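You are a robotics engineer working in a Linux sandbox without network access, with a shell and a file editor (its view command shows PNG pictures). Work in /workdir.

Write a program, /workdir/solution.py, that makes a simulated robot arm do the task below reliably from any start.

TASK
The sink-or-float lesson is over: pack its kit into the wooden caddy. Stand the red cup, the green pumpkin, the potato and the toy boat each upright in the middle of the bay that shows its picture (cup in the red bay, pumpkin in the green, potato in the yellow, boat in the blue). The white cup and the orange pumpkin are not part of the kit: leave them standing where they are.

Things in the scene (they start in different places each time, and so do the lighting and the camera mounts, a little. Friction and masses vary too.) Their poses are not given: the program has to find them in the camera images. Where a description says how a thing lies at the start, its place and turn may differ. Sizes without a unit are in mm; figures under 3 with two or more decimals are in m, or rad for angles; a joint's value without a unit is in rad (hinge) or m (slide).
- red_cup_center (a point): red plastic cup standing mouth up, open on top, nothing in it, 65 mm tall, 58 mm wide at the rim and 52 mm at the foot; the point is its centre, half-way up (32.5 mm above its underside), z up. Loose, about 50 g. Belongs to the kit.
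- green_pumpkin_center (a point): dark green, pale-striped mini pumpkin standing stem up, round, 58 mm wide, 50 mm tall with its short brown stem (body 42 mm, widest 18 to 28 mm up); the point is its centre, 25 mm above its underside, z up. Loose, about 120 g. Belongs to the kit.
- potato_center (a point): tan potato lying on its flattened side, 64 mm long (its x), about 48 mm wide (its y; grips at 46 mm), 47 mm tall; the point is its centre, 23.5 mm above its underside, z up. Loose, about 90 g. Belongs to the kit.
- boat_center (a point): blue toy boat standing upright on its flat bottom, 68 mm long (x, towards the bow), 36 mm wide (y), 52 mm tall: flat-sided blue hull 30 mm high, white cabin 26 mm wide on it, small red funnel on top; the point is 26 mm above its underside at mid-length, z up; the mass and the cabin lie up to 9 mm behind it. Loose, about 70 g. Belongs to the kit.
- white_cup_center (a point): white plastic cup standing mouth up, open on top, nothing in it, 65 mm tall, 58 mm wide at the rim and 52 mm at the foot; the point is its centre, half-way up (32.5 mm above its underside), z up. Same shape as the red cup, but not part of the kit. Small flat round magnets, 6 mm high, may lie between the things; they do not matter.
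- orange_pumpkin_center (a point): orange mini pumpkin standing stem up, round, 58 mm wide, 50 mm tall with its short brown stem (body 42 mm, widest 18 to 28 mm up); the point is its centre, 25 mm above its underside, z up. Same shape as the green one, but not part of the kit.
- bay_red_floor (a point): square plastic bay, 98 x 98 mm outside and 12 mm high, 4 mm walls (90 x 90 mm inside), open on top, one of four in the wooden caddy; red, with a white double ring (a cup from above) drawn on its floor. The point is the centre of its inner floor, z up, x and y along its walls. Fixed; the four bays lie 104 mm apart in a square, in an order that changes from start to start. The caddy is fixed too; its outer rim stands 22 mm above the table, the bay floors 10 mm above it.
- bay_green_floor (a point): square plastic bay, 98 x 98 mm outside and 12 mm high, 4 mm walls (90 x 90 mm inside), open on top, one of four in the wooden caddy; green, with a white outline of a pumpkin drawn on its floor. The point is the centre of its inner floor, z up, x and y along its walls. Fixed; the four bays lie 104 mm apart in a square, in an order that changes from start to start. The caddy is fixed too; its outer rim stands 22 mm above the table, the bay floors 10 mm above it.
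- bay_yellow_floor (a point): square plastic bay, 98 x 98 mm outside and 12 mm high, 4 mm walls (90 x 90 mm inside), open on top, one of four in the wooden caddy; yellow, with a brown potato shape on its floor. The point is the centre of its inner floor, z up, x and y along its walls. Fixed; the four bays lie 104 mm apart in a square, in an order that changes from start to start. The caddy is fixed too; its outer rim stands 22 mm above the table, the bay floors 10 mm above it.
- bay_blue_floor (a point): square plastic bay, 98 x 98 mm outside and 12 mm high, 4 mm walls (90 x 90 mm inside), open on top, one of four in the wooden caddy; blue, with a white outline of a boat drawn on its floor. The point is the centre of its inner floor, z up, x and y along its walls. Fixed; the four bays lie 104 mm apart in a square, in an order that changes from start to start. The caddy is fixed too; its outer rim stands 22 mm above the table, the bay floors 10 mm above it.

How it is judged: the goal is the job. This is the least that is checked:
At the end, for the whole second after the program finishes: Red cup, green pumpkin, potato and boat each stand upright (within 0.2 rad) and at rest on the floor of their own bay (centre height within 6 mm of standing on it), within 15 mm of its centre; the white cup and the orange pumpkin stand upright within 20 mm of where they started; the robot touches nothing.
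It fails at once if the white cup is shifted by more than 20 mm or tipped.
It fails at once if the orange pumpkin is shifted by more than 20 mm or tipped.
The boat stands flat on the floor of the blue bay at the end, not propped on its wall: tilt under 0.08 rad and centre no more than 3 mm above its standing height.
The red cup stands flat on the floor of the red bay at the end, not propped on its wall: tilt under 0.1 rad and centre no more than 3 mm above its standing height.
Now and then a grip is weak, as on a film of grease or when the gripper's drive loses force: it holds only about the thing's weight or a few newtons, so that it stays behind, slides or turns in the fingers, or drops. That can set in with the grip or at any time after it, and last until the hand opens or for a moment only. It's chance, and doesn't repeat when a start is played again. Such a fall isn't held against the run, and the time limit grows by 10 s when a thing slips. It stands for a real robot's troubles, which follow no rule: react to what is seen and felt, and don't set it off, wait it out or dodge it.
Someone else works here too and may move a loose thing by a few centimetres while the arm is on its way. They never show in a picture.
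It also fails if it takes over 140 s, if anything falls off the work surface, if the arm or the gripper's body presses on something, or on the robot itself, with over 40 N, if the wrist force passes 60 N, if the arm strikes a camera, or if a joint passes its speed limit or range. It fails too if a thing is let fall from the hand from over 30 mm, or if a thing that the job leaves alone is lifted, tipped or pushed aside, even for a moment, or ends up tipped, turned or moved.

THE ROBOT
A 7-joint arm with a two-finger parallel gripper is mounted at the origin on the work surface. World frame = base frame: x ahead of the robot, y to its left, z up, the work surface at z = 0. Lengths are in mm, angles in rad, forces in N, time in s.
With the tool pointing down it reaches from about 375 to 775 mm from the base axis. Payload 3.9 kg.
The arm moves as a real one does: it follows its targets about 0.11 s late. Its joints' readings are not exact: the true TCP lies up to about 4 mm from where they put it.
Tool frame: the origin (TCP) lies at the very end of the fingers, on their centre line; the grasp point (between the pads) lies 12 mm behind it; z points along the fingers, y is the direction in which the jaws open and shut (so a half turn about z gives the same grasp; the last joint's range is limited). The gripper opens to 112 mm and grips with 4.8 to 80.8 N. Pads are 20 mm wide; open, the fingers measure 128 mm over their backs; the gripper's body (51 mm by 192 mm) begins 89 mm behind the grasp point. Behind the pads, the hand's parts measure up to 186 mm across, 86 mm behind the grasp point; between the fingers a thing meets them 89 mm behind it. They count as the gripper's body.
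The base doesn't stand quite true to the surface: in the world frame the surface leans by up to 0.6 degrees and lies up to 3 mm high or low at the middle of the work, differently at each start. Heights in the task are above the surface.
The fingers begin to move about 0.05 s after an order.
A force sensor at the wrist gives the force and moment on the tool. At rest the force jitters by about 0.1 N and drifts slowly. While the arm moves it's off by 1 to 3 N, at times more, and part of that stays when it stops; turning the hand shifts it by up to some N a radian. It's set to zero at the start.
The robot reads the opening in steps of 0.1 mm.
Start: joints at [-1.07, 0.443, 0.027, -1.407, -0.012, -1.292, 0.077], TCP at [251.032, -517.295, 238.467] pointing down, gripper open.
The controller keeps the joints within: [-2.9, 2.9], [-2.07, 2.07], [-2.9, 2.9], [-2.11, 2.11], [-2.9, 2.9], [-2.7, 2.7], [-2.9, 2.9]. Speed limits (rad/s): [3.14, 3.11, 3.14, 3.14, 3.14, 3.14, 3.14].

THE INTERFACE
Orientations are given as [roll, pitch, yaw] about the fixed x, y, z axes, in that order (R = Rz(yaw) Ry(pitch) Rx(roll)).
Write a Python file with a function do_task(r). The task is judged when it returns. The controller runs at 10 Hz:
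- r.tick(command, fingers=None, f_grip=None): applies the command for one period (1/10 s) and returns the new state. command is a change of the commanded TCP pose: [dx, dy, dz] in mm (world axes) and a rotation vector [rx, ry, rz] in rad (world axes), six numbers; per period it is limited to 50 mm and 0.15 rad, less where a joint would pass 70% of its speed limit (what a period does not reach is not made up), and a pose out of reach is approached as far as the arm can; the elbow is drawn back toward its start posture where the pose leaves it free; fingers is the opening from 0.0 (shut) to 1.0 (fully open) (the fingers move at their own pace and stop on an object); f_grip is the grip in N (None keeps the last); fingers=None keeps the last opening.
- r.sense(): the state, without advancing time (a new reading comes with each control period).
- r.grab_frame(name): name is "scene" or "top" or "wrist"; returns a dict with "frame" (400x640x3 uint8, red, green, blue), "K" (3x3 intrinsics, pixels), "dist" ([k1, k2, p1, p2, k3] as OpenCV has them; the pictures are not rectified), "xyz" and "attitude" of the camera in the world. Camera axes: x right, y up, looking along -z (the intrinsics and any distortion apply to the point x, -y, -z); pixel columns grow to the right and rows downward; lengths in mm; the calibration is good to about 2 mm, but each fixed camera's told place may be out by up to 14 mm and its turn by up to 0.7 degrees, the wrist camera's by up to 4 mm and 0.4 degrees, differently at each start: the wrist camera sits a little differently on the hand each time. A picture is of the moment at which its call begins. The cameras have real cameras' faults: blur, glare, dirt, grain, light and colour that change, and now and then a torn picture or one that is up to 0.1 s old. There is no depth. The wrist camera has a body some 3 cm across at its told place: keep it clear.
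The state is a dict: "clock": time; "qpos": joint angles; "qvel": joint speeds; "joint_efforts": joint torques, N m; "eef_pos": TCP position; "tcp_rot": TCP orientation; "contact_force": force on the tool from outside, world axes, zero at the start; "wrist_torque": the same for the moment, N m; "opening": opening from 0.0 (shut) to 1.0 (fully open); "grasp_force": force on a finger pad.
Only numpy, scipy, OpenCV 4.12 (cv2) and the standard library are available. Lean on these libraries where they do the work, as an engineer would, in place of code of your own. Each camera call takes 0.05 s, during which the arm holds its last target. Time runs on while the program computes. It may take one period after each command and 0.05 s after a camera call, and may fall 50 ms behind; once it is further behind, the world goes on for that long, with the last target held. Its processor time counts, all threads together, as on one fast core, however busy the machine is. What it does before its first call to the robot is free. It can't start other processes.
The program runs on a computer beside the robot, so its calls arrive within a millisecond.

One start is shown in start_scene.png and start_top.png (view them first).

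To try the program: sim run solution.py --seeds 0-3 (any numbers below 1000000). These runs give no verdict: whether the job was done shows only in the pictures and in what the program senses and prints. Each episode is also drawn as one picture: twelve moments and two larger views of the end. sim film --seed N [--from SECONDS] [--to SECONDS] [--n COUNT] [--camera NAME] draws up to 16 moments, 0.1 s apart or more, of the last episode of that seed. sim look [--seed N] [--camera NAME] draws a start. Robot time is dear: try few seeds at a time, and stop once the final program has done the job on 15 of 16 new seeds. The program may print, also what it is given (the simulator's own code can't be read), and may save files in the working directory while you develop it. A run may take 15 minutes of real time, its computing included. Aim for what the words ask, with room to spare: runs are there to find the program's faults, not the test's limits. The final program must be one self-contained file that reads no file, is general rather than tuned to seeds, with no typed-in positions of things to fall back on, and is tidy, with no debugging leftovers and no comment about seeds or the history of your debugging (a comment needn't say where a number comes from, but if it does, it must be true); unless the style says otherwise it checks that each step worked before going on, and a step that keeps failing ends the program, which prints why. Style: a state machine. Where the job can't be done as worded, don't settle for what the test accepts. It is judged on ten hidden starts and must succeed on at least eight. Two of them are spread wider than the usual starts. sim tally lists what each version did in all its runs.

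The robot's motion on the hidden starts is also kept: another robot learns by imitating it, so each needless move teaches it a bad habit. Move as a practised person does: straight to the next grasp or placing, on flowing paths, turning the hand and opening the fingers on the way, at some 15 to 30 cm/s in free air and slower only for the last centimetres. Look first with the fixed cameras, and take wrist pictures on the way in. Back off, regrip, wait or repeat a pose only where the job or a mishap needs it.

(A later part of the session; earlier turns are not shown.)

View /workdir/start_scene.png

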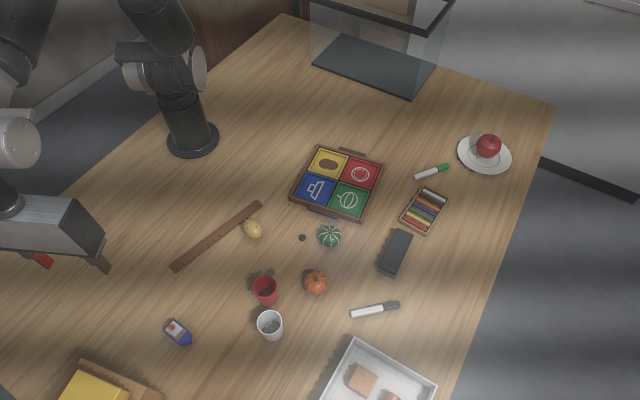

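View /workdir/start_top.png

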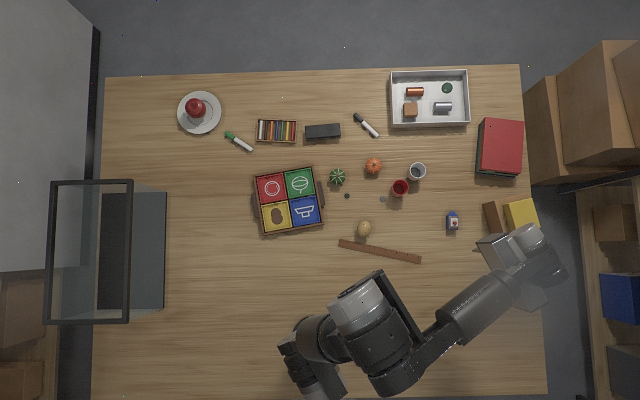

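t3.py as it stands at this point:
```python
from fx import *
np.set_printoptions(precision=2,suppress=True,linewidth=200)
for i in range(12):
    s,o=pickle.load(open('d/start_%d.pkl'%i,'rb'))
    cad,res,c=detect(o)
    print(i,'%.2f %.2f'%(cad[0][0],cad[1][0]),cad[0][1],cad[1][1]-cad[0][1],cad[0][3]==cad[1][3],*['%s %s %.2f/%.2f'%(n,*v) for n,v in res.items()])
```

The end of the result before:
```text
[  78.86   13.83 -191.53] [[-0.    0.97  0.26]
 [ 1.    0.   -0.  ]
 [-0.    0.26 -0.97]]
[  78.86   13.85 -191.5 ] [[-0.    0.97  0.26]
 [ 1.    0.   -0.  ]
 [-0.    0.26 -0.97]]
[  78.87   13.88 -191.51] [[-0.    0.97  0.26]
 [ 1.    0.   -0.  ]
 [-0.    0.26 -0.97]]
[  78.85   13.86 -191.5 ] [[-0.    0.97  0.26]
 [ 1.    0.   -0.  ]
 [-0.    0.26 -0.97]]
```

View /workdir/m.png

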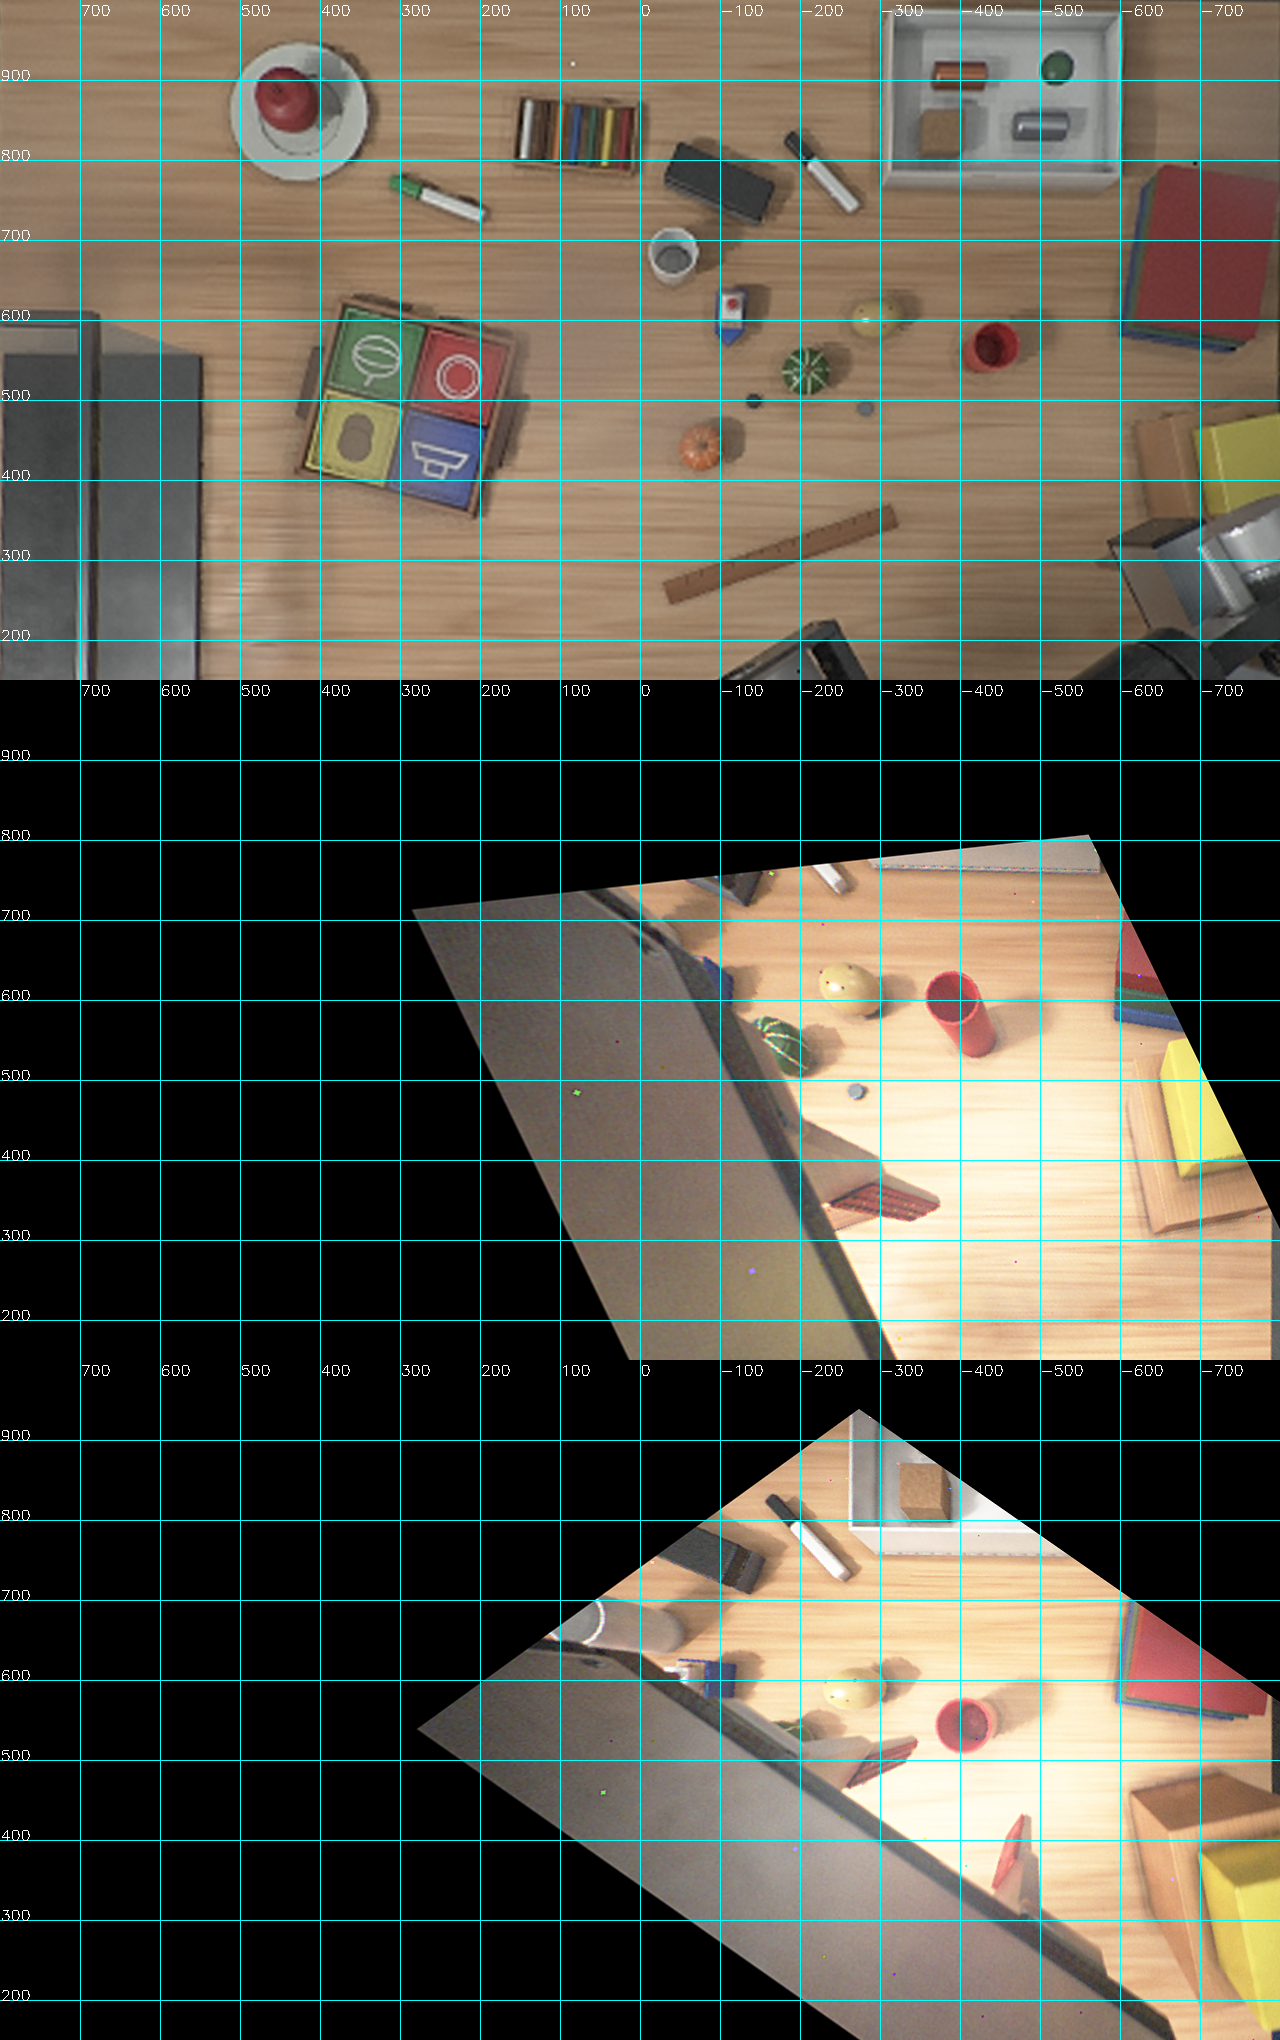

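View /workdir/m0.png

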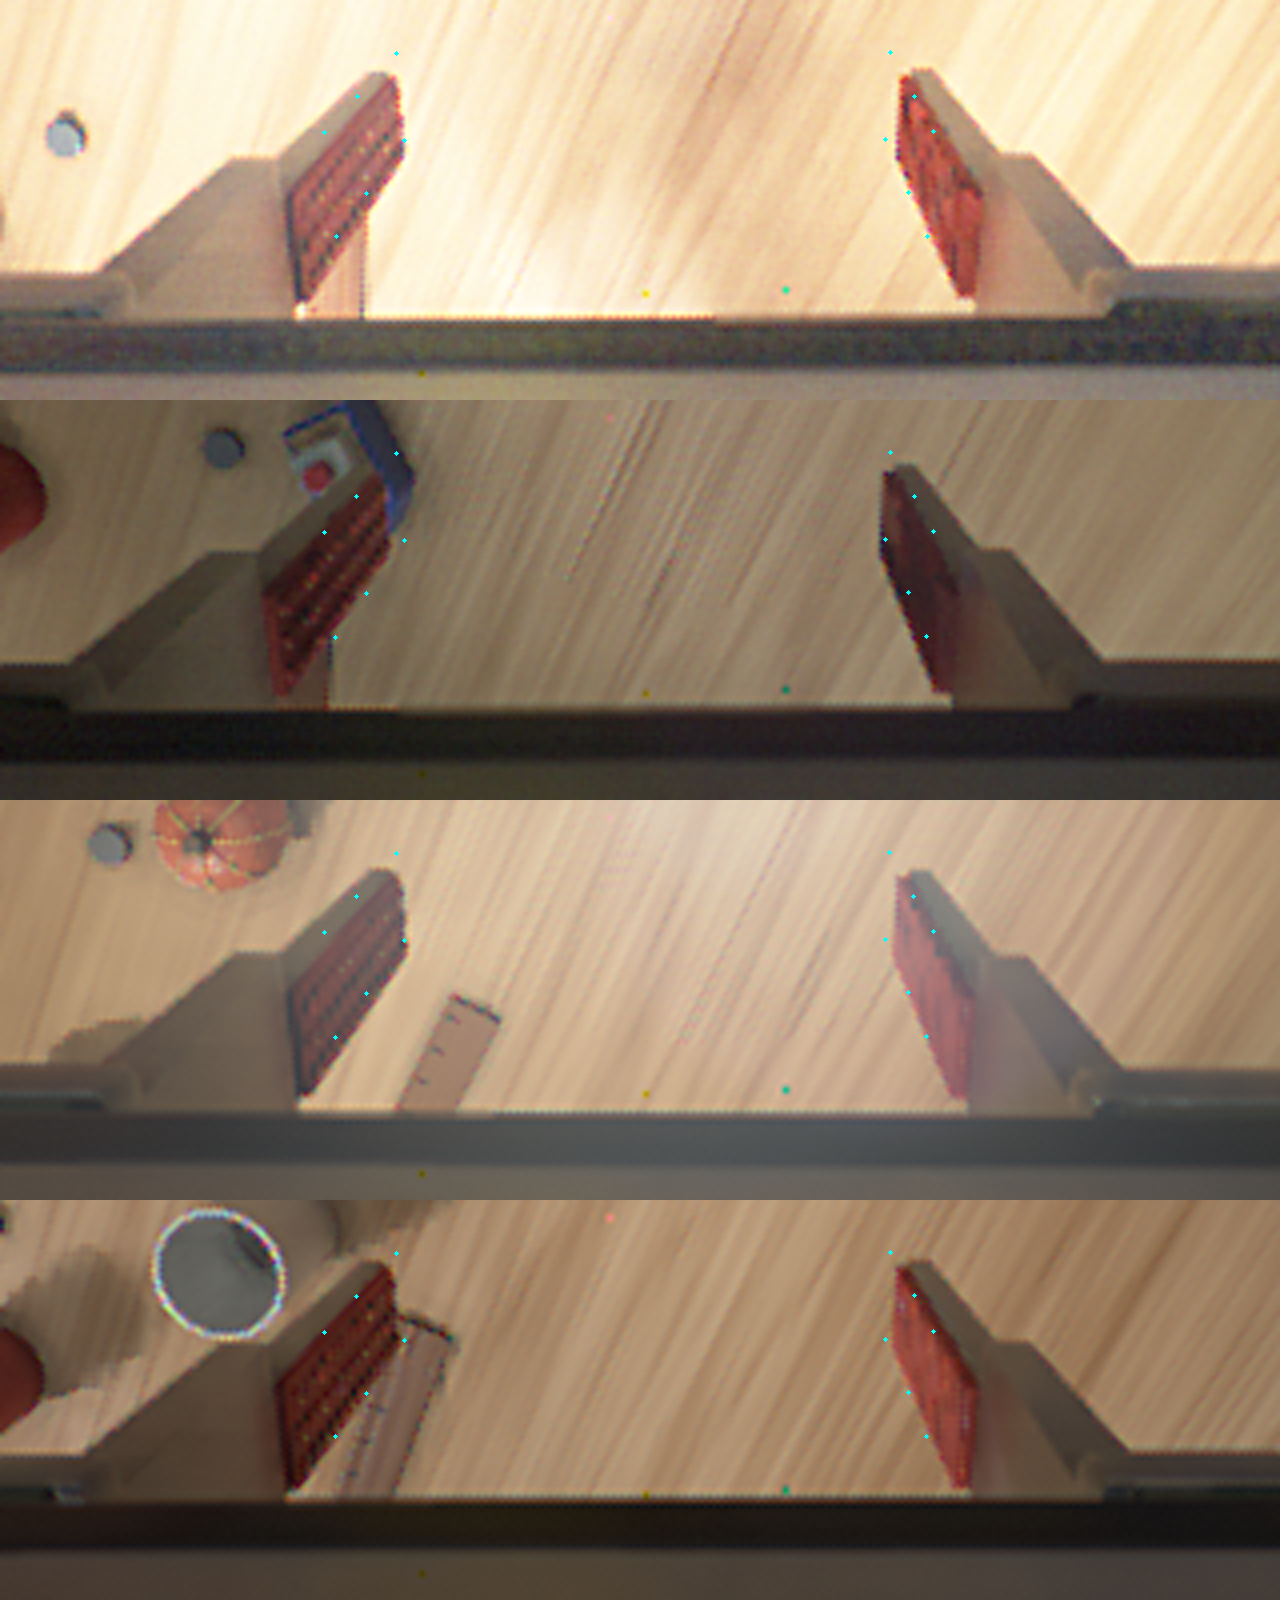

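```bash
cd /workdir; cat > p1_vision.py <<'E'
"""Pack the sink-or-float kit into its caddy.

The two fixed cameras give a plan of the table. The wrist camera refines it on the way by
fitting the known outlines of the things and the bays. A state machine (class Packer) then
picks, carries and sets down one thing after another, and checks each step.
Lengths are in mm, angles in rad, forces in N.
"""
import itertools
from dataclasses import dataclass

import cv2
import numpy as np
from scipy.spatial.transform import Rotation

cv2.setNumThreads(1)

# ------------------------------------------------------------------ shapes

BAY_PITCH, BAY_HALF, BAY_FLOOR, CADDY_RIM = 104.0, 49.0, 10.0, 22.0
CADDY_HALF = 130.0          # with its frame and handles
BAY_COLOURS = ("green", "red", "yellow", "blue")
BAY_PLACES = BAY_PITCH / 2 * np.array([[-1, -1], [1, -1], [1, 1], [-1, 1]])
FULL_OPENING = 112.0


def lathe(profile, stretch=1.0):
    """Points on a body of revolution given as (radius, z) pairs, stretched along x."""
    turn = np.linspace(0, 2 * np.pi, 24, endpoint=False)
    return np.vstack([np.column_stack([stretch * r * np.cos(turn), r * np.sin(turn),
                                       np.full_like(turn, z)]) for r, z in profile])


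def prism(corners, *levels):
    return np.array([(x, y, z) for x, y in corners for z in levels], float)


@dataclass(frozen=True, eq=False)
class Kind:
    name: str
    colour: str             # colour class of the thing itself
    bay: str                # colour of its bay; empty if it is not part of the kit
    shape: np.ndarray       # points that span its coloured body, about its centre
    height: float
    width: float            # between the jaws
    is_round: bool
    tip_height: float = 14.0    # of the fingertips over its underside, when gripped
    grip_x: float = 0.0         # where along its length it is gripped


CUP = lathe([(26, -32.5), (29, 32.5)])
PUMPKIN = lathe([(17, -25), (25, -17), (29, -7), (29, 3), (24, 12), (14, 17)])
POTATO = lathe([(24 * np.cos(a), 23.5 * np.sin(a)) for a in np.linspace(-1.2, 1.2, 9)], 32 / 24)
HULL = prism([(-34, -18), (16, -18), (34, 0), (16, 18), (-34, 18)], -26, 4)
BAY = prism(BAY_PLACES * 2 * BAY_HALF / BAY_PITCH, CADDY_RIM - 1)

KINDS = (
    Kind("red cup", "red", "red", CUP, 65, 58, True, tip_height=24),
    Kind("green pumpkin", "green", "green", PUMPKIN, 50, 58, True),
    Kind("boat", "blue", "blue", HULL, 52, 36, False, tip_height=12, grip_x=-6),
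    Kind("orange pumpkin", "orange", "", PUMPKIN, 50, 58, True),
    Kind("white cup", "white", "", CUP, 65, 58, True),
    Kind("potato", "tan", "yellow", POTATO, 47, 47, False, tip_height=13),
)


def ramp(x, low, high):
    """0 at low, 1 at high, clipped outside."""
    return np.clip((x - low) / (high - low), 0, 1)


def wrap(angle, period=2 * np.pi):
    return (angle + period / 2) % period - period / 2


def turn_z(yaw):
    c, s = np.cos(yaw), np.sin(yaw)
    return np.array([[c, -s, 0], [s, c, 0], [0, 0, 1.0]])


def yaw_of(rot):
    return np.arctan2(rot[1, 0], rot[0, 0])


def sample(image, points):
    """Bilinear samples of an image at (column, row) points; 0 outside it."""
    flat = np.asarray(points, np.float32).reshape(-1, points.shape[-2], 2)
    return cv2.remap(image, flat, None, cv2.INTER_LINEAR).reshape(points.shape[:-1])


# ------------------------------------------------------------------ cameras and colours

class View:
    """One picture with its camera model."""

    def __init__(self, shot):
        self.image, self.K, self.dist = shot["frame"], shot["K"], shot["dist"]
        self.place = np.asarray(shot["xyz"], float)
        self.rot = Rotation.from_euler("xyz", shot["attitude"]).as_matrix() * [1, -1, -1]

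    def project(self, points):
        local = (np.reshape(points, (-1, 3)) - self.place) @ self.rot
        local[:, 2] = np.maximum(local[:, 2], 10.0)
        if np.any(self.dist):
            pixels = cv2.projectPoints(local, np.zeros(3), np.zeros(3), self.K, self.dist)[0]
        else:
            pixels = (local / local[:, 2:]) @ self.K[:2].T
        return pixels.reshape(np.shape(points)[:-1] + (2,))


def log_colour(image):
    """Redness, yellowness and brightness; the first two hardly change with shade."""
    logs = cv2.log(cv2.GaussianBlur(image.astype(np.float32), (0, 0), 0.8) + 8)
    return cv2.transform(logs, np.array([[1, -1, 0], [0, 1, -1], [1 / 3, 1 / 3, 1 / 3]]))


def against_table(image, usable, reach):
    """log_colour of an image less that of the bare table within about reach pixels."""
    colour = log_colour(image)
    small, usable = colour[::4, ::4], usable[::4, ::4] > 0
    table = np.median(small[usable], axis=0)
    off = np.abs(small - table)
    bare = usable & (off[..., 0] < 0.12) & (off[..., 1] < 0.17) & (off[..., 2] < 0.7)
    bare = bare.astype(np.float32)[..., None]
    weight = cv2.GaussianBlur(bare, (0, 0), reach / 4)[..., None]
    local = cv2.GaussianBlur((small - table) * bare, (0, 0), reach / 4) / (weight + 0.02)
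    return colour - cv2.resize(local + table, image.shape[1::-1])


# How much a pixel looks like each class, from its redness a, yellowness b and brightness v
# against the table.
COLOUR_CLASSES = {
    "red": lambda a, b, v: ramp(a - b, 0.2, 0.5) * ramp(b, 0.08, -0.02),
    "green": lambda a, b, v: ramp(-a, 0.08, 0.25) * ramp(b - 0.35 * a, -0.06, 0.04)
    * ramp(a + b, 0.15, 0),
    "blue": lambda a, b, v: ramp(-b, 0.25, 0.5) * ramp(-a, 0.03, 0.15),
    "yellow": lambda a, b, v: ramp(b - a, 0.12, 0.35) * ramp(a, 0.12, 0.02) * ramp(a + b, -0.1, 0.05),
    "tan": lambda a, b, v: ramp(b - a, 0.02, 0.12) * ramp(a, -0.18, -0.1) * ramp(b, 0, 0.05)
    * ramp(b, 0.5, 0.35),
    "orange": lambda a, b, v: ramp(a + b, 0.12, 0.25) * ramp(b, -0.04, 0.03) * ramp(a, 0.05, 0.12),
    "white": lambda a, b, v: ramp(-a - b, 0.1, 0.22) * ramp(-b, 0.03, 0.1),
    "other": lambda a, b, v: ramp(np.hypot(a, b), 0.09, 0.18),
}


def likeness(colour, name):
    return COLOUR_CLASSES[name](*cv2.split(colour))


# ------------------------------------------------------------------ plan from the fixed cameras

CELL = 3.0
PLAN = np.stack(np.meshgrid(np.arange(210, 880, CELL), np.arange(-620, 560, CELL)), -1)


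def to_cells(xy):
    return (np.asarray(xy) - PLAN[0, 0]) / CELL


def plan_colours(views, shift=(0, 0)):
    """The mean of some pictures from one fixed camera, laid flat on the plan."""
    coarse = cv2.resize(PLAN, None, fx=0.25, fy=0.25) + shift
    pixels = views[0].project(np.dstack([coarse, np.full(coarse.shape[:2], CADDY_RIM)]))
    pixels = cv2.resize(pixels.astype(np.float32), PLAN.shape[1::-1])
    image = np.mean([view.image for view in views], axis=0, dtype=np.float32)
    flat = cv2.remap(image, pixels, None, cv2.INTER_LINEAR, borderMode=cv2.BORDER_REPLICATE)
    return against_table(flat, np.ones(flat.shape[:2]), 20)


def ring(inner, outer):
    n = int(outer / CELL)
    radius = np.hypot(*np.mgrid[-n:n + 1, -n:n + 1]) * CELL
    return ((radius >= inner) & (radius <= outer)).astype(np.uint8)


def ring_mean(plan_map, inner, outer):
    kernel = ring(inner, outer).astype(np.float32)
    return np.abs(cv2.filter2D(plan_map, -1, kernel / kernel.sum()))


def peak(plan_map):
    return PLAN[np.unravel_index(plan_map.argmax(), plan_map.shape)]


def distance_from(xy):
    return np.hypot(PLAN[..., 0] - xy[0], PLAN[..., 1] - xy[1])


@dataclass
class Caddy:
    xy: np.ndarray
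    yaw: float
    order: tuple            # bay colours, as in BAY_PLACES
    score: float

    def bay(self, colour):
        return self.xy + turn_z(self.yaw)[:2, :2] @ BAY_PLACES[self.order.index(colour)]

    def covers(self, xy, half=CADDY_HALF):
        return np.abs((xy - self.xy) @ turn_z(self.yaw)[:2, :2]).max(-1) < half


def find_caddy(colour):
    """The best square of four bay colours, tried around the greenest patches of the plan."""
    maps = {name: ring_mean(likeness(colour, name), 20, 48) for name in BAY_COLOURS}
    yaws = np.arange(0, 2 * np.pi, 0.04)
    spokes = np.stack([(BAY_PLACES - BAY_PLACES[0]) @ turn_z(yaw)[:2, :2].T for yaw in yaws], 1)
    green, found = maps["green"].copy(), []
    for _ in range(3):
        places = peak(green) + spokes
        green[distance_from(peak(green)) < 70] = 0
        votes = {name: np.sqrt(sample(maps[name], to_cells(places))) for name in BAY_COLOURS}
        for rest in itertools.permutations(BAY_COLOURS[1:]):
            order = ("green",) + rest
            score = np.mean([votes[name][i] for i, name in enumerate(order)], axis=0)
            best = score.argmax()
            found.append(Caddy(places[:, best].mean(0), yaws[best], order, score[best]))
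    return max(found, key=lambda caddy: caddy.score)


def find_on_plan(kind, colours, free):
    """Place, yaw and score of the lone patch on the free table that looks most like a kind."""
    def fused(measure):
        return (0.6 * measure(colours[0]) + 0.4 * measure(colours[1])) * free

    def nearby(measure):
        return cv2.dilate(fused(lambda c: cv2.blur(measure(c), (2, 2))), ring(0, 30))

    body = "white" if kind.colour == "blue" else kind.colour    # the boat is mostly cabin
    mask = fused(lambda c: likeness(c, body))
    score = ring_mean(mask, 0, 29)
    score *= ramp(ring_mean(fused(lambda c: likeness(c, "other")), 42, 58), 0.6, 0.15)
    score *= ramp(ring_mean(mask, 42, 58), 0.4, 0.1)
    if kind.colour == "blue":
        score *= ramp(nearby(lambda c: -c[..., 1]), 0.22, 0.42)
    if kind.colour == "white":
        score *= ramp(ring_mean(fused(lambda c: c[..., 2] + 2), 20, 30), 1.3, 1.8)
    score *= (distance_from((0, 0)) > 320) & (distance_from((0, 0)) < 830)
    weight = likeness(colours[0], body) * free * (distance_from(peak(score)) < 40) + 1e-9
    moments = cv2.moments(weight)
    xy = PLAN[0, 0] + CELL * np.array([moments["m10"], moments["m01"]]) / moments["m00"]
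    yaw = np.arctan2(2 * moments["mu11"], moments["mu20"] - moments["mu02"]) / 2
    return (xy if np.linalg.norm(xy - peak(score)) < 20 else peak(score)), yaw, score.max()


def find_clutter(colour, free):
    """Outlines of what else lies on the table, leaving out specks such as the magnets."""
    mask = ((likeness(colour, "other") > 0.7) & free).astype(np.uint8)
    mask = cv2.morphologyEx(mask, cv2.MORPH_OPEN, np.ones((3, 3)))
    contours = cv2.findContours(mask, cv2.RETR_EXTERNAL, cv2.CHAIN_APPROX_SIMPLE)[0]
    return [PLAN[0, 0] + CELL * c[:, 0] for c in contours if cv2.contourArea(c) * CELL ** 2 > 500]


# ------------------------------------------------------------------ outline fits in wrist pictures

HAND_ROW = 280              # the gripper's body hides the wrist picture from this row down
BLADE = prism([(-11, 0), (11, 0), (-11, 7), (11, 7)], 0, -58)
KNUCKLE = np.vstack([prism([(-12, 0), (12, 0), (-12, 20), (12, 20)], -56),
                     prism([(-16, 0), (16, 0), (-16, 45), (16, 45)], -98)])


def outline(view, points, count=40):
    """Evenly spaced points on the silhouette of a convex body, and its normals in the picture."""
    pixels = view.project(points)
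    corners = cv2.convexHull(pixels.astype(np.float32), returnPoints=False)[:, 0]
    corners = np.append(corners, corners[0])
    sides = np.diff(pixels[corners], axis=0)
    lengths = np.linalg.norm(sides, axis=1) + 1e-9
    run = np.append(0, np.cumsum(lengths))
    stations = (np.arange(count) + 0.5) / count * run[-1]
    side = np.searchsorted(run, stations) - 1
    rim = np.column_stack([np.interp(stations, run, axis) for axis in points[corners].T])
    return rim, sides[side, ::-1] * [1, -1] / lengths[side, None]


class WristView(View):
    """A wrist picture with the hand masked out."""

    def __init__(self, shot, tcp, tool, opening):
        super().__init__(shot)
        self.usable = np.ones((HAND_ROW, self.image.shape[1]), np.float32)
        for part, side in itertools.product((BLADE, KNUCKLE), (1, -1)):
            self.hide(tcp + (part + [0, opening / 2, 0]) * [1, side, 1] @ tool.T)
        self.colour = against_table(self.image[:HAND_ROW], self.usable, 40)
        self.maps = {}

    def hide(self, points):
        hull = cv2.convexHull(self.project(points).clip(-2000, 2000).astype(np.int32))
        cv2.fillConvexPoly(self.usable, hull, 0)
        cv2.polylines(self.usable, [hull], True, 0, 6)

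    def map(self, name):
        if name not in self.maps:
            self.maps[name] = likeness(self.colour, name)
        return self.maps[name]

    def share_in_sight(self, points):
        return sample(self.usable, self.project(outline(self, points)[0])).mean()

    def search(self, name, points, shifts):
        """The shift of a body that best fills its silhouette, and nothing around, with a colour."""
        rim, normals = outline(self, points, 24)
        pixels = self.project(rim + shifts[:, None])
        inside = np.maximum(*(sample(self.map(name), pixels - k * normals) for k in (2, 6)))
        outside = sample(self.map(name), pixels + 6 * normals)
        score = ((inside - outside) * sample(self.usable, pixels)).mean(1)
        return shifts[score.argmax()], score.max()

    def edges(self, name, rim, normals, reach):
        """Along each normal: how far out the colour ends, how sharply, and if that is in sight."""
        steps = np.arange(-reach - 2, reach + 3.0)
        pixels = self.project(rim)[:, None] + steps[:, None] * normals[:, None]
        usable = sample(self.usable, pixels) > 0.99
        profile = sample(self.map(name), pixels) * usable
        profile = np.maximum.accumulate(profile[:, ::-1], axis=1)[:, ::-1]
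        drop = (profile[:, :-4] - profile[:, 4:]) * usable[:, :-4] * usable[:, 4:]
        weight = drop ** 4 + 1e-9
        offset = weight @ steps[2:-2] / weight.sum(1)
        return offset, drop.max(1), usable[:, reach - 1:reach + 6].all(1)

    def fit(self, parts, centre, motions, reaches=(7, 4, 3)):
        """Move rigid parts, given as (colour, points), until their silhouettes match the picture.

        motions are the allowed rows of (shift, turn about centre). Returns the shift, the
        turn, and the share of the outline in sight that lies on an edge.
        """
        shift, turn = np.zeros(3), Rotation.identity()
        for reach in reaches:
            rows = []
            for name, points in parts:
                rim, normals = outline(self, turn.apply(points - centre) + centre + shift)
                moves = motions[:, None, :3] + np.cross(motions[:, None, 3:], rim - centre - shift)
                slopes = ((self.project(rim + moves) - self.project(rim)) * normals).sum(-1)
                rows.append((slopes.T, *self.edges(name, rim, normals, reach)))
            slopes, offset, strength, seen = (np.concatenate(column) for column in zip(*rows))
            slopes = np.column_stack([slopes, np.ones(len(slopes))])    # colours bleed outward
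            damping = np.diag([0.05] * len(motions) + [1.0])
            miss = np.zeros_like(offset)
            for _ in range(4):
                weighted = slopes.T * ramp(strength, 0.1, 0.5) * seen / (1 + (miss / 1.2) ** 2)
                step = np.linalg.solve(weighted @ slopes + damping, weighted @ offset)
                miss = offset - slopes @ step
            move = step[:-1] @ motions
            shift, turn = shift + move[:3], Rotation.from_rotvec(move[3:]) * turn
        on_edge = seen & (strength > 0.2) & (np.abs(miss) < 1.8)
        return shift, turn.as_matrix(), on_edge.sum() / max(seen.sum(), 20)


SLIDE = np.eye(6)[:2]
SLIDE_AND_SPIN = np.vstack([SLIDE, [0, 0, 0, 0, 0, 0.03]])


def shifts_within(radius, step):
    axis = np.arange(-(radius // step), radius // step + 1) * step
    return np.array([(x, y, 0.0) for x in axis for y in axis if np.hypot(x, y) <= radius])


def fit_standing(view, kind, centre, yaws, radius):
    """Centre, yaw and quality of an upright thing that stands within radius of centre."""
    shifts = shifts_within(radius, 5)
    tries = [(*view.search(kind.colour, centre + kind.shape @ turn_z(yaw).T, shifts), yaw)
             for yaw in yaws]
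    shift, _, yaw = max(tries, key=lambda entry: entry[1])
    centre = centre + shift
    shift, turn, quality = view.fit([(kind.colour, centre + kind.shape @ turn_z(yaw).T)], centre,
                                    SLIDE if kind.is_round else SLIDE_AND_SPIN)
    return centre + shift, yaw + yaw_of(turn), quality


def fit_caddy(view, caddy, reaches):
    parts = [(name, np.append(caddy.bay(name), 0) + BAY @ turn_z(caddy.yaw).T)
             for name in BAY_COLOURS]
    shift, turn, quality = view.fit(parts, np.append(caddy.xy, 0), SLIDE_AND_SPIN, reaches)
    return caddy.xy + shift[:2], caddy.yaw + yaw_of(turn), quality
E
cat > t7.py <<'E'
from p1_vision import *
import pickle,time,glob
np.set_printoptions(precision=1,suppress=True,linewidth=200)
def survey(o):
    top=plan_colours([View(o['top'])]); cad=find_caddy(top)
    c2=find_caddy(plan_colours([View(o['scene'])]))
    sc=plan_colours([View(o['scene'])],c2.xy-cad.xy)
    free=~cad.covers(PLAN,118); res={}
    for k in KINDS:
        res[k]=find_on_plan(k,(top,sc),free); free=free&(distance_from(res[k][0])>40)
        res[k]+=(find_on_plan(k,(top,sc),free&(distance_from(res[k][0])>60))[2],)
    return cad,c2,res
if __name__=='__main__':
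  for i in range(12):
    s,o=pickle.load(open('d/start_%d.pkl'%i,'rb'))
    t=time.time();cad,c2,res=survey(o)
    print(i,'%.2f %.2f %.2f'%(time.time()-t,cad.score,c2.score),cad.xy,*['%s %s %.1f %.2f/%.2f|'%(n.colour,v[0].round(),*v[1:]) for n,v in res.items()])
E
python3 t7.py
cat > t8.py <<'E'
from t7 import *
import sys
for fn in [34682,33081,33514,33569]:
    o,_,_,log,ext=pickle.load(open('sv/%d.pkl'%fn,'rb'))
    cad,c2,res=survey(o); hist={k:[] for k in KINDS}; hc=[]; tiles=[]
    for j,(s,c,f) in enumerate([l for l in log if l[2]]):
        t=time.time()
        v=WristView(f,s['eef_pos'],Rotation.from_euler('xyz',s['tcp_rot']).as_matrix(),s['opening']*112)
        im=v.image[:300].copy(); im[:280][v.usable==0]//=2
        for k in KINDS:
            c=np.append(res[k][0],k.height/2)
            if v.share_in_sight(c+k.shape)<.6: continue
            c,y,q=fit_standing(v,k,c,[0] if k.is_round else res[k][1]+np.array([0,np.pi]),55)
            hist[k].append((j,*c[:2],y,q,np.linalg.norm(c[:2]-s['eef_pos'][:2])))
            for p in v.project(outline(v,c+k.shape@turn_z(y).T)[0]): cv2.circle(im,tuple(p.round().astype(int)),0,(0,255,255) if q>.6 else (255,0,255))
        if np.linalg.norm(cad.xy-s['eef_pos'][:2])<350:
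            xy,y,q=fit_caddy(v,cad,(16,8,4,3)); hc.append((j,*xy,y,q))
        dt=time.time()-t
        if j in (7,9,19,29,39): tiles.append(im)
    print(fn,dt)
    for k in KINDS:
        h=np.array(hist[k]); g=h[(h[:,4]>.6)]
        if len(g)==0: print(k.name,'none',h[:,4]); continue
        m=np.median(g[:,1:4],0)
        print(k.name,len(h),len(g),m,'off',m[:2]-res[k][0],'dyaw %.2f'%wrap(m[2]-res[k][1],np.pi),'q %.2f'%np.median(h[:,4]))
        if k.bay: print('    ',*['(%.1f %.1f %.2f q%.1f)'%(*(r[1:3]-m[:2]),wrap(r[3]-m[2],np.pi),r[4]) for r in h if r[5]<60])
    print('caddy',cad.xy,cad.yaw,*['(%d %.1f %.1f %.2f q%.1f)'%r for r in hc[-12:]])
    cv2.imwrite('m%d.png'%fn,np.vstack(tiles)[...,::-1])
a=[cv2.imread('m%d.png'%f) for f in [34682,33081,33514,33569]]
cv2.imwrite('m0.png',np.hstack(a[:2]));cv2.imwrite('m1.png',np.hstack(a[2:]))
E
python3 t8.py
```

```text
0 0.36 0.84 0.73 [492.8 294.7] red [ 563. -434.] -1.1 0.93/0.18| green [ 533. -203.] -1.2 0.80/0.35| blue [ 602. -109.] -0.1 0.73/0.16| orange [436. -76.] -1.1 0.69/0.19| white [678. -39.] -0.3 0.91/0.43| tan [ 599. -291.] -1.4 0.72/0.33|
1 0.31 0.96 0.95 [498.5 300.8] red [ 516. -268.] -0.9 0.86/0.14| green [ 605. -145.] -0.5 0.83/0.33| blue [ 348. -362.] -0.7 0.73/0.23| orange [ 615. -329.] -0.8 0.89/0.21| white [456. -19.] -0.3 0.72/0.42| tan [620.  57.] 0.0 0.46/0.18|
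2 0.35 0.94 0.96 [489.  110.9] red [ 690. -138.] -0.2 0.91/0.20| green [ 455. -417.] -1.0 0.69/0.35| blue [602. -68.] 0.5 0.81/0.37| orange [ 473. -238.] 0.2 0.86/0.18| white [ 591. -384.] -0.8 0.97/0.44| tan [ 403. -110.] -0.1 0.72/0.26|
3 0.32 0.89 0.91 [544.9 175. ] red [ 518. -256.] -1.0 0.86/0.28| green [758. 282.] 1.0 0.24/0.24| blue [ 609. -133.] -0.4 0.60/0.06| orange [ 416. -204.] -0.1 0.96/0.23| white [ 405. -395.] -1.5 0.83/0.39| tan [434. -12.] 1.5 0.49/0.41|
4 0.32 0.95 0.73 [619.5 160.7] red [ 462. -307.] -1.2 0.81/0.14| green [ 550. -264.] -1.0 0.75/0.31| blue [ 482. -121.] 1.2 0.74/0.23| orange [598. -98.] -0.0 0.91/0.12| white [ 702. -259.] -0.7 0.84/0.41| tan [ 496. -396.] 1.5 0.55/0.12|
5 0.32 0.93 0.84 [641.6 130.1] red [460. -73.] 0.9 0.87/0.22| green [ 614. -257.] -1.1 0.81/0.01| blue [ 466. -185.] 0.4 0.86/0.16| orange [ 439. -373.] -0.0 0.83/0.10| white [ 595. -126.] -0.5 0.86/0.55| tan [ 718. -155.] 1.5 0.54/0.12|
6 0.32 0.95 0.96 [459.9 178.1] red [ 458. -182.] -0.1 0.85/0.18| green [535. -18.] -0.5 0.82/0.36| blue [ 538. -309.] -0.3 0.72/0.34| orange [401. -97.] 1.4 0.81/0.19| white [ 627. -196.] -0.1 0.82/0.44| tan [ 574. -430.] 1.5 0.72/0.36|
7 0.35 0.95 0.95 [549.2 179.3] red [ 431. -448.] -1.4 0.88/0.21| green [ 504. -127.] 0.3 0.86/0.33| blue [629. -77.] 0.9 0.86/0.47| orange [ 625. -351.] -0.9 0.84/0.10| white [ 425. -176.] 1.3 0.89/0.46| tan [553.  -4.] -0.3 0.60/0.26|
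8 0.36 0.95 0.96 [451.1 168.6] red [ 574. -205.] -0.7 0.78/0.22| green [ 559. -321.] 0.1 0.72/0.18| blue [458. -60.] 0.9 0.73/0.34| orange [ 417. -388.] -1.5 0.88/0.24| white [ 613. -118.] 0.1 0.74/0.40| tan [ 462. -296.] -1.0 0.62/0.34|
9 0.34 0.92 0.70 [521.4 247.7] red [ 478. -339.] -1.1 0.82/0.14| green [ 522. -168.] -1.2 0.82/0.34| blue [652.  -3.] 0.5 0.82/0.32| orange [457. -72.] 0.5 0.89/0.22| white [ 619. -224.] -0.9 0.85/0.52| tan [ 587. -339.] 0.9 0.80/0.29|
10 0.36 0.90 0.96 [546.1 134.9] red [ 503. -224.] 0.7 0.63/0.15| green [ 584. -150.] -1.3 0.55/0.31| blue [ 449. -401.] 0.2 0.63/0.57| orange [444. -65.] -0.9 0.80/0.11| white [ 774. -323.] 0.5 0.49/0.48| tan [ 668. -137.] 0.8 0.55/0.27|
11 0.35 0.95 0.95 [601.4 188.4] red [ 662. -124.] -0.4 0.85/0.08| green [ 520. -103.] -0.7 0.82/0.23| blue [ 506. -250.] -0.6 0.77/0.14| orange [ 575. -387.] -1.4 0.92/0.01| white [432. -55.] -0.4 0.77/0.47| tan [ 435. -444.] -0.9 0.63/0.04|
34682 0.017673015594482422
red cup 19 19 [ 548.6 -423.1    0. ] off [-14.5  10.8] dyaw 1.06 q 0.80
     (0.5 1.1 0.00 q0.8) (-0.0 0.4 0.00 q0.8) (0.0 0.2 0.00 q0.7) (0.0 0.0 0.00 q0.7) (0.2 0.0 0.00 q0.8) (0.1 -0.1 0.00 q0.8) (-0.1 -0.3 0.00 q0.8) (-0.6 -1.0 0.00 q0.7)
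green pumpkin 20 20 [ 519.1 -206.5    0. ] off [-13.8  -4. ] dyaw 1.19 q 0.95
     (-0.6 1.7 0.00 q0.9) (0.1 0.7 0.00 q1.0) (0.4 0.1 0.00 q1.0) (0.4 0.2 0.00 q1.0) (0.5 0.2 0.00 q0.9) (0.3 0.3 0.00 q1.0) (0.3 -0.1 0.00 q1.0) (0.3 -0.2 0.00 q1.0) (0.2 -0.8 0.00 q1.0)
boat 38 27 [ 586.5 -114.4    3.1] off [-15.6  -5.1] dyaw 0.07 q 0.72
     (9.4 0.3 -0.02 q0.5) (0.6 0.7 -0.01 q0.9) (0.0 0.0 -0.01 q0.8) (-0.0 -0.3 -0.01 q0.8) (0.0 -0.3 -0.03 q0.8) (-0.2 -0.3 -0.02 q0.8) (0.1 -0.7 -0.02 q0.8) (-0.1 -0.8 -0.03 q0.8) (-0.1 -1.4 -0.03 q0.9)
orange pumpkin 23 23 [425.8 -79.3   0. ] off [-10.   -3.4] dyaw 1.15 q 0.93
white cup 25 13 [657.9 -44.1   0. ] off [-20.1  -5.3] dyaw 0.28 q 0.68
potato 34 27 [ 586.6 -289.6   -1.4] off [-12.6   1. ] dyaw -0.01 q 0.84
     (-0.5 1.0 -0.11 q0.8) (-3.4 4.4 -0.41 q0.9) (-3.4 3.5 -0.42 q0.8) (-3.8 2.7 -0.42 q0.9) (-2.0 1.5 -0.22 q0.7) (-1.2 0.3 -0.17 q0.8) (-0.9 0.0 -0.04 q0.8) (-0.8 -0.6 -0.13 q0.9) (-0.5 -1.5 -0.12 q0.9) (-1.0 -0.6 -0.18 q0.9)
caddy [492.8 294.7] 2.92 (42 473.0 285.8 2.89 q0.8) (43 471.6 285.0 2.90 q0.8) (44 471.0 283.6 2.90 q0.8) (45 470.3 283.1 2.90 q0.9) (46 470.3 283.0 2.90 q0.9) (47 470.4 283.1 2.89 q0.9) (48 470.5 282.8 2.90 q0.9) (49 470.7 282.5 2.90 q0.8) (50 470.6 282.4 2.90 q0.8) (51 470.6 282.3 2.90 q0.9)
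33081 0.02440786361694336
red cup 23 23 [ 520.2 -281.1    0. ] off [  3.9 -13.1] dyaw 0.87 q 0.97
     (-1.4 -0.6 0.00 q1.0) (-2.3 -0.6 0.00 q1.0) (-3.1 -0.8 0.00 q0.8) (-3.4 -0.8 0.00 q0.8) (-2.5 -0.9 0.00 q0.8) (-2.3 -1.0 0.00 q0.8) (-2.0 -0.8 0.00 q0.7) (-2.7 -1.0 0.00 q0.7) (-3.7 -1.5 0.00 q1.0)
green pumpkin 32 32 [ 612.  -164.7    0. ] off [  6.9 -19.4] dyaw 0.55 q 0.97
     (-1.2 -1.7 0.00 q1.0) (-1.7 -2.2 0.00 q1.0) (-1.6 -2.8 0.00 q1.0) (-1.9 -2.8 0.00 q1.0) (-1.7 -2.5 0.00 q1.0) (-1.6 -2.7 0.00 q1.0) (-1.9 -3.0 0.00 q1.0) (-1.9 -3.2 0.00 q1.0)
boat 11 10 [ 351.5 -378.2    2.5] off [  3.9 -16.1] dyaw 0.01 q 0.95
     (1.0 1.5 0.02 q0.8) (0.3 0.1 -0.01 q0.9) (-0.0 0.1 0.01 q0.9) (-0.0 0.0 -0.01 q1.0) (0.0 -0.0 0.00 q1.0) (0.0 -0.2 -0.00 q1.0) (-0.0 -0.1 0.00 q1.0) (-1.2 -0.4 -0.01 q0.9)
orange pumpkin 18 18 [ 621.6 -349.     0. ] off [  6.5 -20.4] dyaw 0.79 q 1.00
white cup 29 9 [457.1 -35.9   0. ] off [  1.6 -17. ] dyaw 0.33 q 0.57
potato 34 34 [625.1  33.8  -0.1] off [  5.4 -23.5] dyaw -0.16 q 0.95
     (0.1 -0.6 -0.03 q1.0) (-0.7 -0.7 0.03 q1.0) (-1.2 -1.1 0.08 q1.0) (-0.6 -0.9 0.08 q1.0) (-0.9 -0.9 0.08 q0.9) (-0.4 -0.3 0.12 q1.0) (0.1 -1.6 -0.01 q1.0) (-0.2 -0.8 0.17 q0.9)
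caddy [498.5 300.8] 1.8 (40 504.0 295.9 1.79 q0.4) (41 504.5 293.3 1.79 q0.4) (42 507.7 276.1 1.79 q0.9) (43 507.0 276.9 1.79 q0.9) (44 506.4 277.1 1.79 q1.0) (45 506.2 277.5 1.79 q1.0) (46 505.7 278.0 1.79 q0.9) (47 505.7 278.1 1.79 q0.9) (48 506.1 278.0 1.79 q0.9) (49 506.2 278.2 1.79 q1.0) (50 506.3 278.2 1.79 q0.9) (51 506.3 278.3 1.79 q0.9)
33514 0.0264437198638916
red cup 11 8 [457.3 -88.4   0. ] off [ -3.1 -15.2] dyaw -0.93 q 0.95
     (0.2 0.1 0.00 q1.0) (0.0 -0.1 0.00 q0.9) (-0.1 -0.2 0.00 q1.0) (-0.0 -0.1 0.00 q1.0) (0.2 -0.1 0.00 q1.0) (-0.2 0.1 0.00 q1.0)
green pumpkin 41 38 [ 592.4 -259.7    0. ] off [-21.2  -2.8] dyaw 1.07 q 0.95
     (0.6 5.0 0.00 q0.9) (-0.4 5.2 0.00 q0.8) (0.1 4.1 0.00 q0.8) (0.2 4.3 0.00 q0.9) (0.1 4.3 0.00 q0.8) (-0.0 4.2 0.00 q0.8) (0.8 3.0 0.00 q0.8) (-0.2 2.5 0.00 q0.6)
boat 10 10 [ 447.7 -188.2    0.4] off [-18.5  -3.6] dyaw 0.06 q 0.75
     (-0.1 1.1 -0.03 q0.7) (0.6 -0.0 -0.00 q0.8) (0.6 -0.2 -0.00 q0.8) (0.6 -0.1 -0.00 q0.8) (0.5 0.2 0.00 q0.8) (0.1 -0.1 0.00 q0.7)
orange pumpkin 14 9 [ 419.6 -370.7    0. ] off [-19.2   2.3] dyaw 0.03 q 0.93
white cup 36 32 [ 569.1 -129.5    0. ] off [-25.8  -3.8] dyaw 0.46 q 0.90
potato 45 20 [ 695.  -159.6    1.2] off [-22.8  -4.4] dyaw -0.28 q 0.55
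     (2.0 -0.4 0.10 q0.6) (3.6 -4.5 0.38 q0.3) (4.0 -2.5 0.37 q0.5) (4.7 -2.1 0.30 q0.4) (4.6 -2.0 0.29 q0.5) (4.4 -2.2 0.25 q0.4) (6.5 -1.7 0.43 q0.3) (4.0 -2.0 0.27 q0.4)
caddy [641.6 130.1] 1.4000000000000001 (40 630.0 134.3 1.35 q0.5) (41 630.2 134.3 1.34 q0.4) (42 623.4 112.6 1.36 q1.0) (43 623.0 113.5 1.35 q1.0) (44 621.7 115.4 1.35 q0.8) (45 621.1 116.0 1.36 q1.0) (46 620.9 116.6 1.36 q1.0) (47 620.7 116.6 1.36 q1.0) (48 620.9 116.9 1.36 q0.9) (49 620.9 117.1 1.36 q0.9) (50 621.2 117.2 1.36 q0.8) (51 621.2 117.2 1.36 q0.8)
33569 0.015177011489868164
red cup 17 17 [ 496.7 -216.8    0. ] off [-21.1  38.9] dyaw 0.96 q 0.97
     (-0.0 0.4 0.00 q0.9) (-0.0 0.5 0.00 q1.0) (0.2 0.3 0.00 q0.9) (0.0 0.4 0.00 q0.9) (-0.2 0.6 0.00 q0.8) (0.1 0.0 0.00 q0.9) (-0.1 -0.1 0.00 q1.0) (-0.0 -0.0 0.00 q1.0)
green pumpkin none [0.2]
boat 51 47 [ 601.5 -125.8    2.7] off [-7.5  7.5] dyaw -0.05 q 0.72
     (-0.4 1.4 -0.00 q1.0) (-0.5 1.7 -0.01 q0.9) (-0.4 1.7 -0.02 q0.9) (-0.5 1.6 -0.00 q0.9) (-0.2 1.7 -0.01 q0.9) (-0.2 1.6 -0.01 q1.0) (0.2 1.4 0.00 q0.9) (0.5 0.6 -0.01 q0.9) (0.3 -0.2 -0.02 q0.8)
orange pumpkin 3 3 [ 413.7 -192.7    0. ] off [-2.5 11.1] dyaw 0.13 q 1.00
white cup 13 10 [ 399.3 -373.4    0. ] off [-5.3 21.7] dyaw 1.55 q 0.78
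potato 10 10 [427.8  -7.8   1.2] off [-6.1  4.5] dyaw -0.23 q 1.00
     (-0.0 0.1 0.01 q1.0) (-0.0 -0.0 0.00 q1.0) (-0.1 0.0 -0.01 q1.0) (0.1 0.1 0.01 q1.0) (-0.0 0.0 -0.02 q1.0) (0.1 -0.0 -0.02 q1.0) (0.3 -0.1 -0.00 q1.0) (0.0 -0.2 0.02 q1.0)
caddy [544.9 175. ] 0.04 (40 544.1 178.8 0.03 q0.9) (41 544.2 179.3 0.03 q1.0) (42 543.9 180.0 0.04 q1.0) (43 543.4 180.7 0.04 q0.9) (44 542.8 181.3 0.04 q0.9) (45 542.6 181.7 0.04 q0.9) (46 542.5 182.2 0.04 q0.9) (47 542.6 182.5 0.04 q0.9) (48 542.8 182.3 0.04 q0.8) (49 543.0 182.2 0.04 q0.8) (50 543.0 182.2 0.04 q0.8) (51 542.9 182.1 0.04 q0.8)
```

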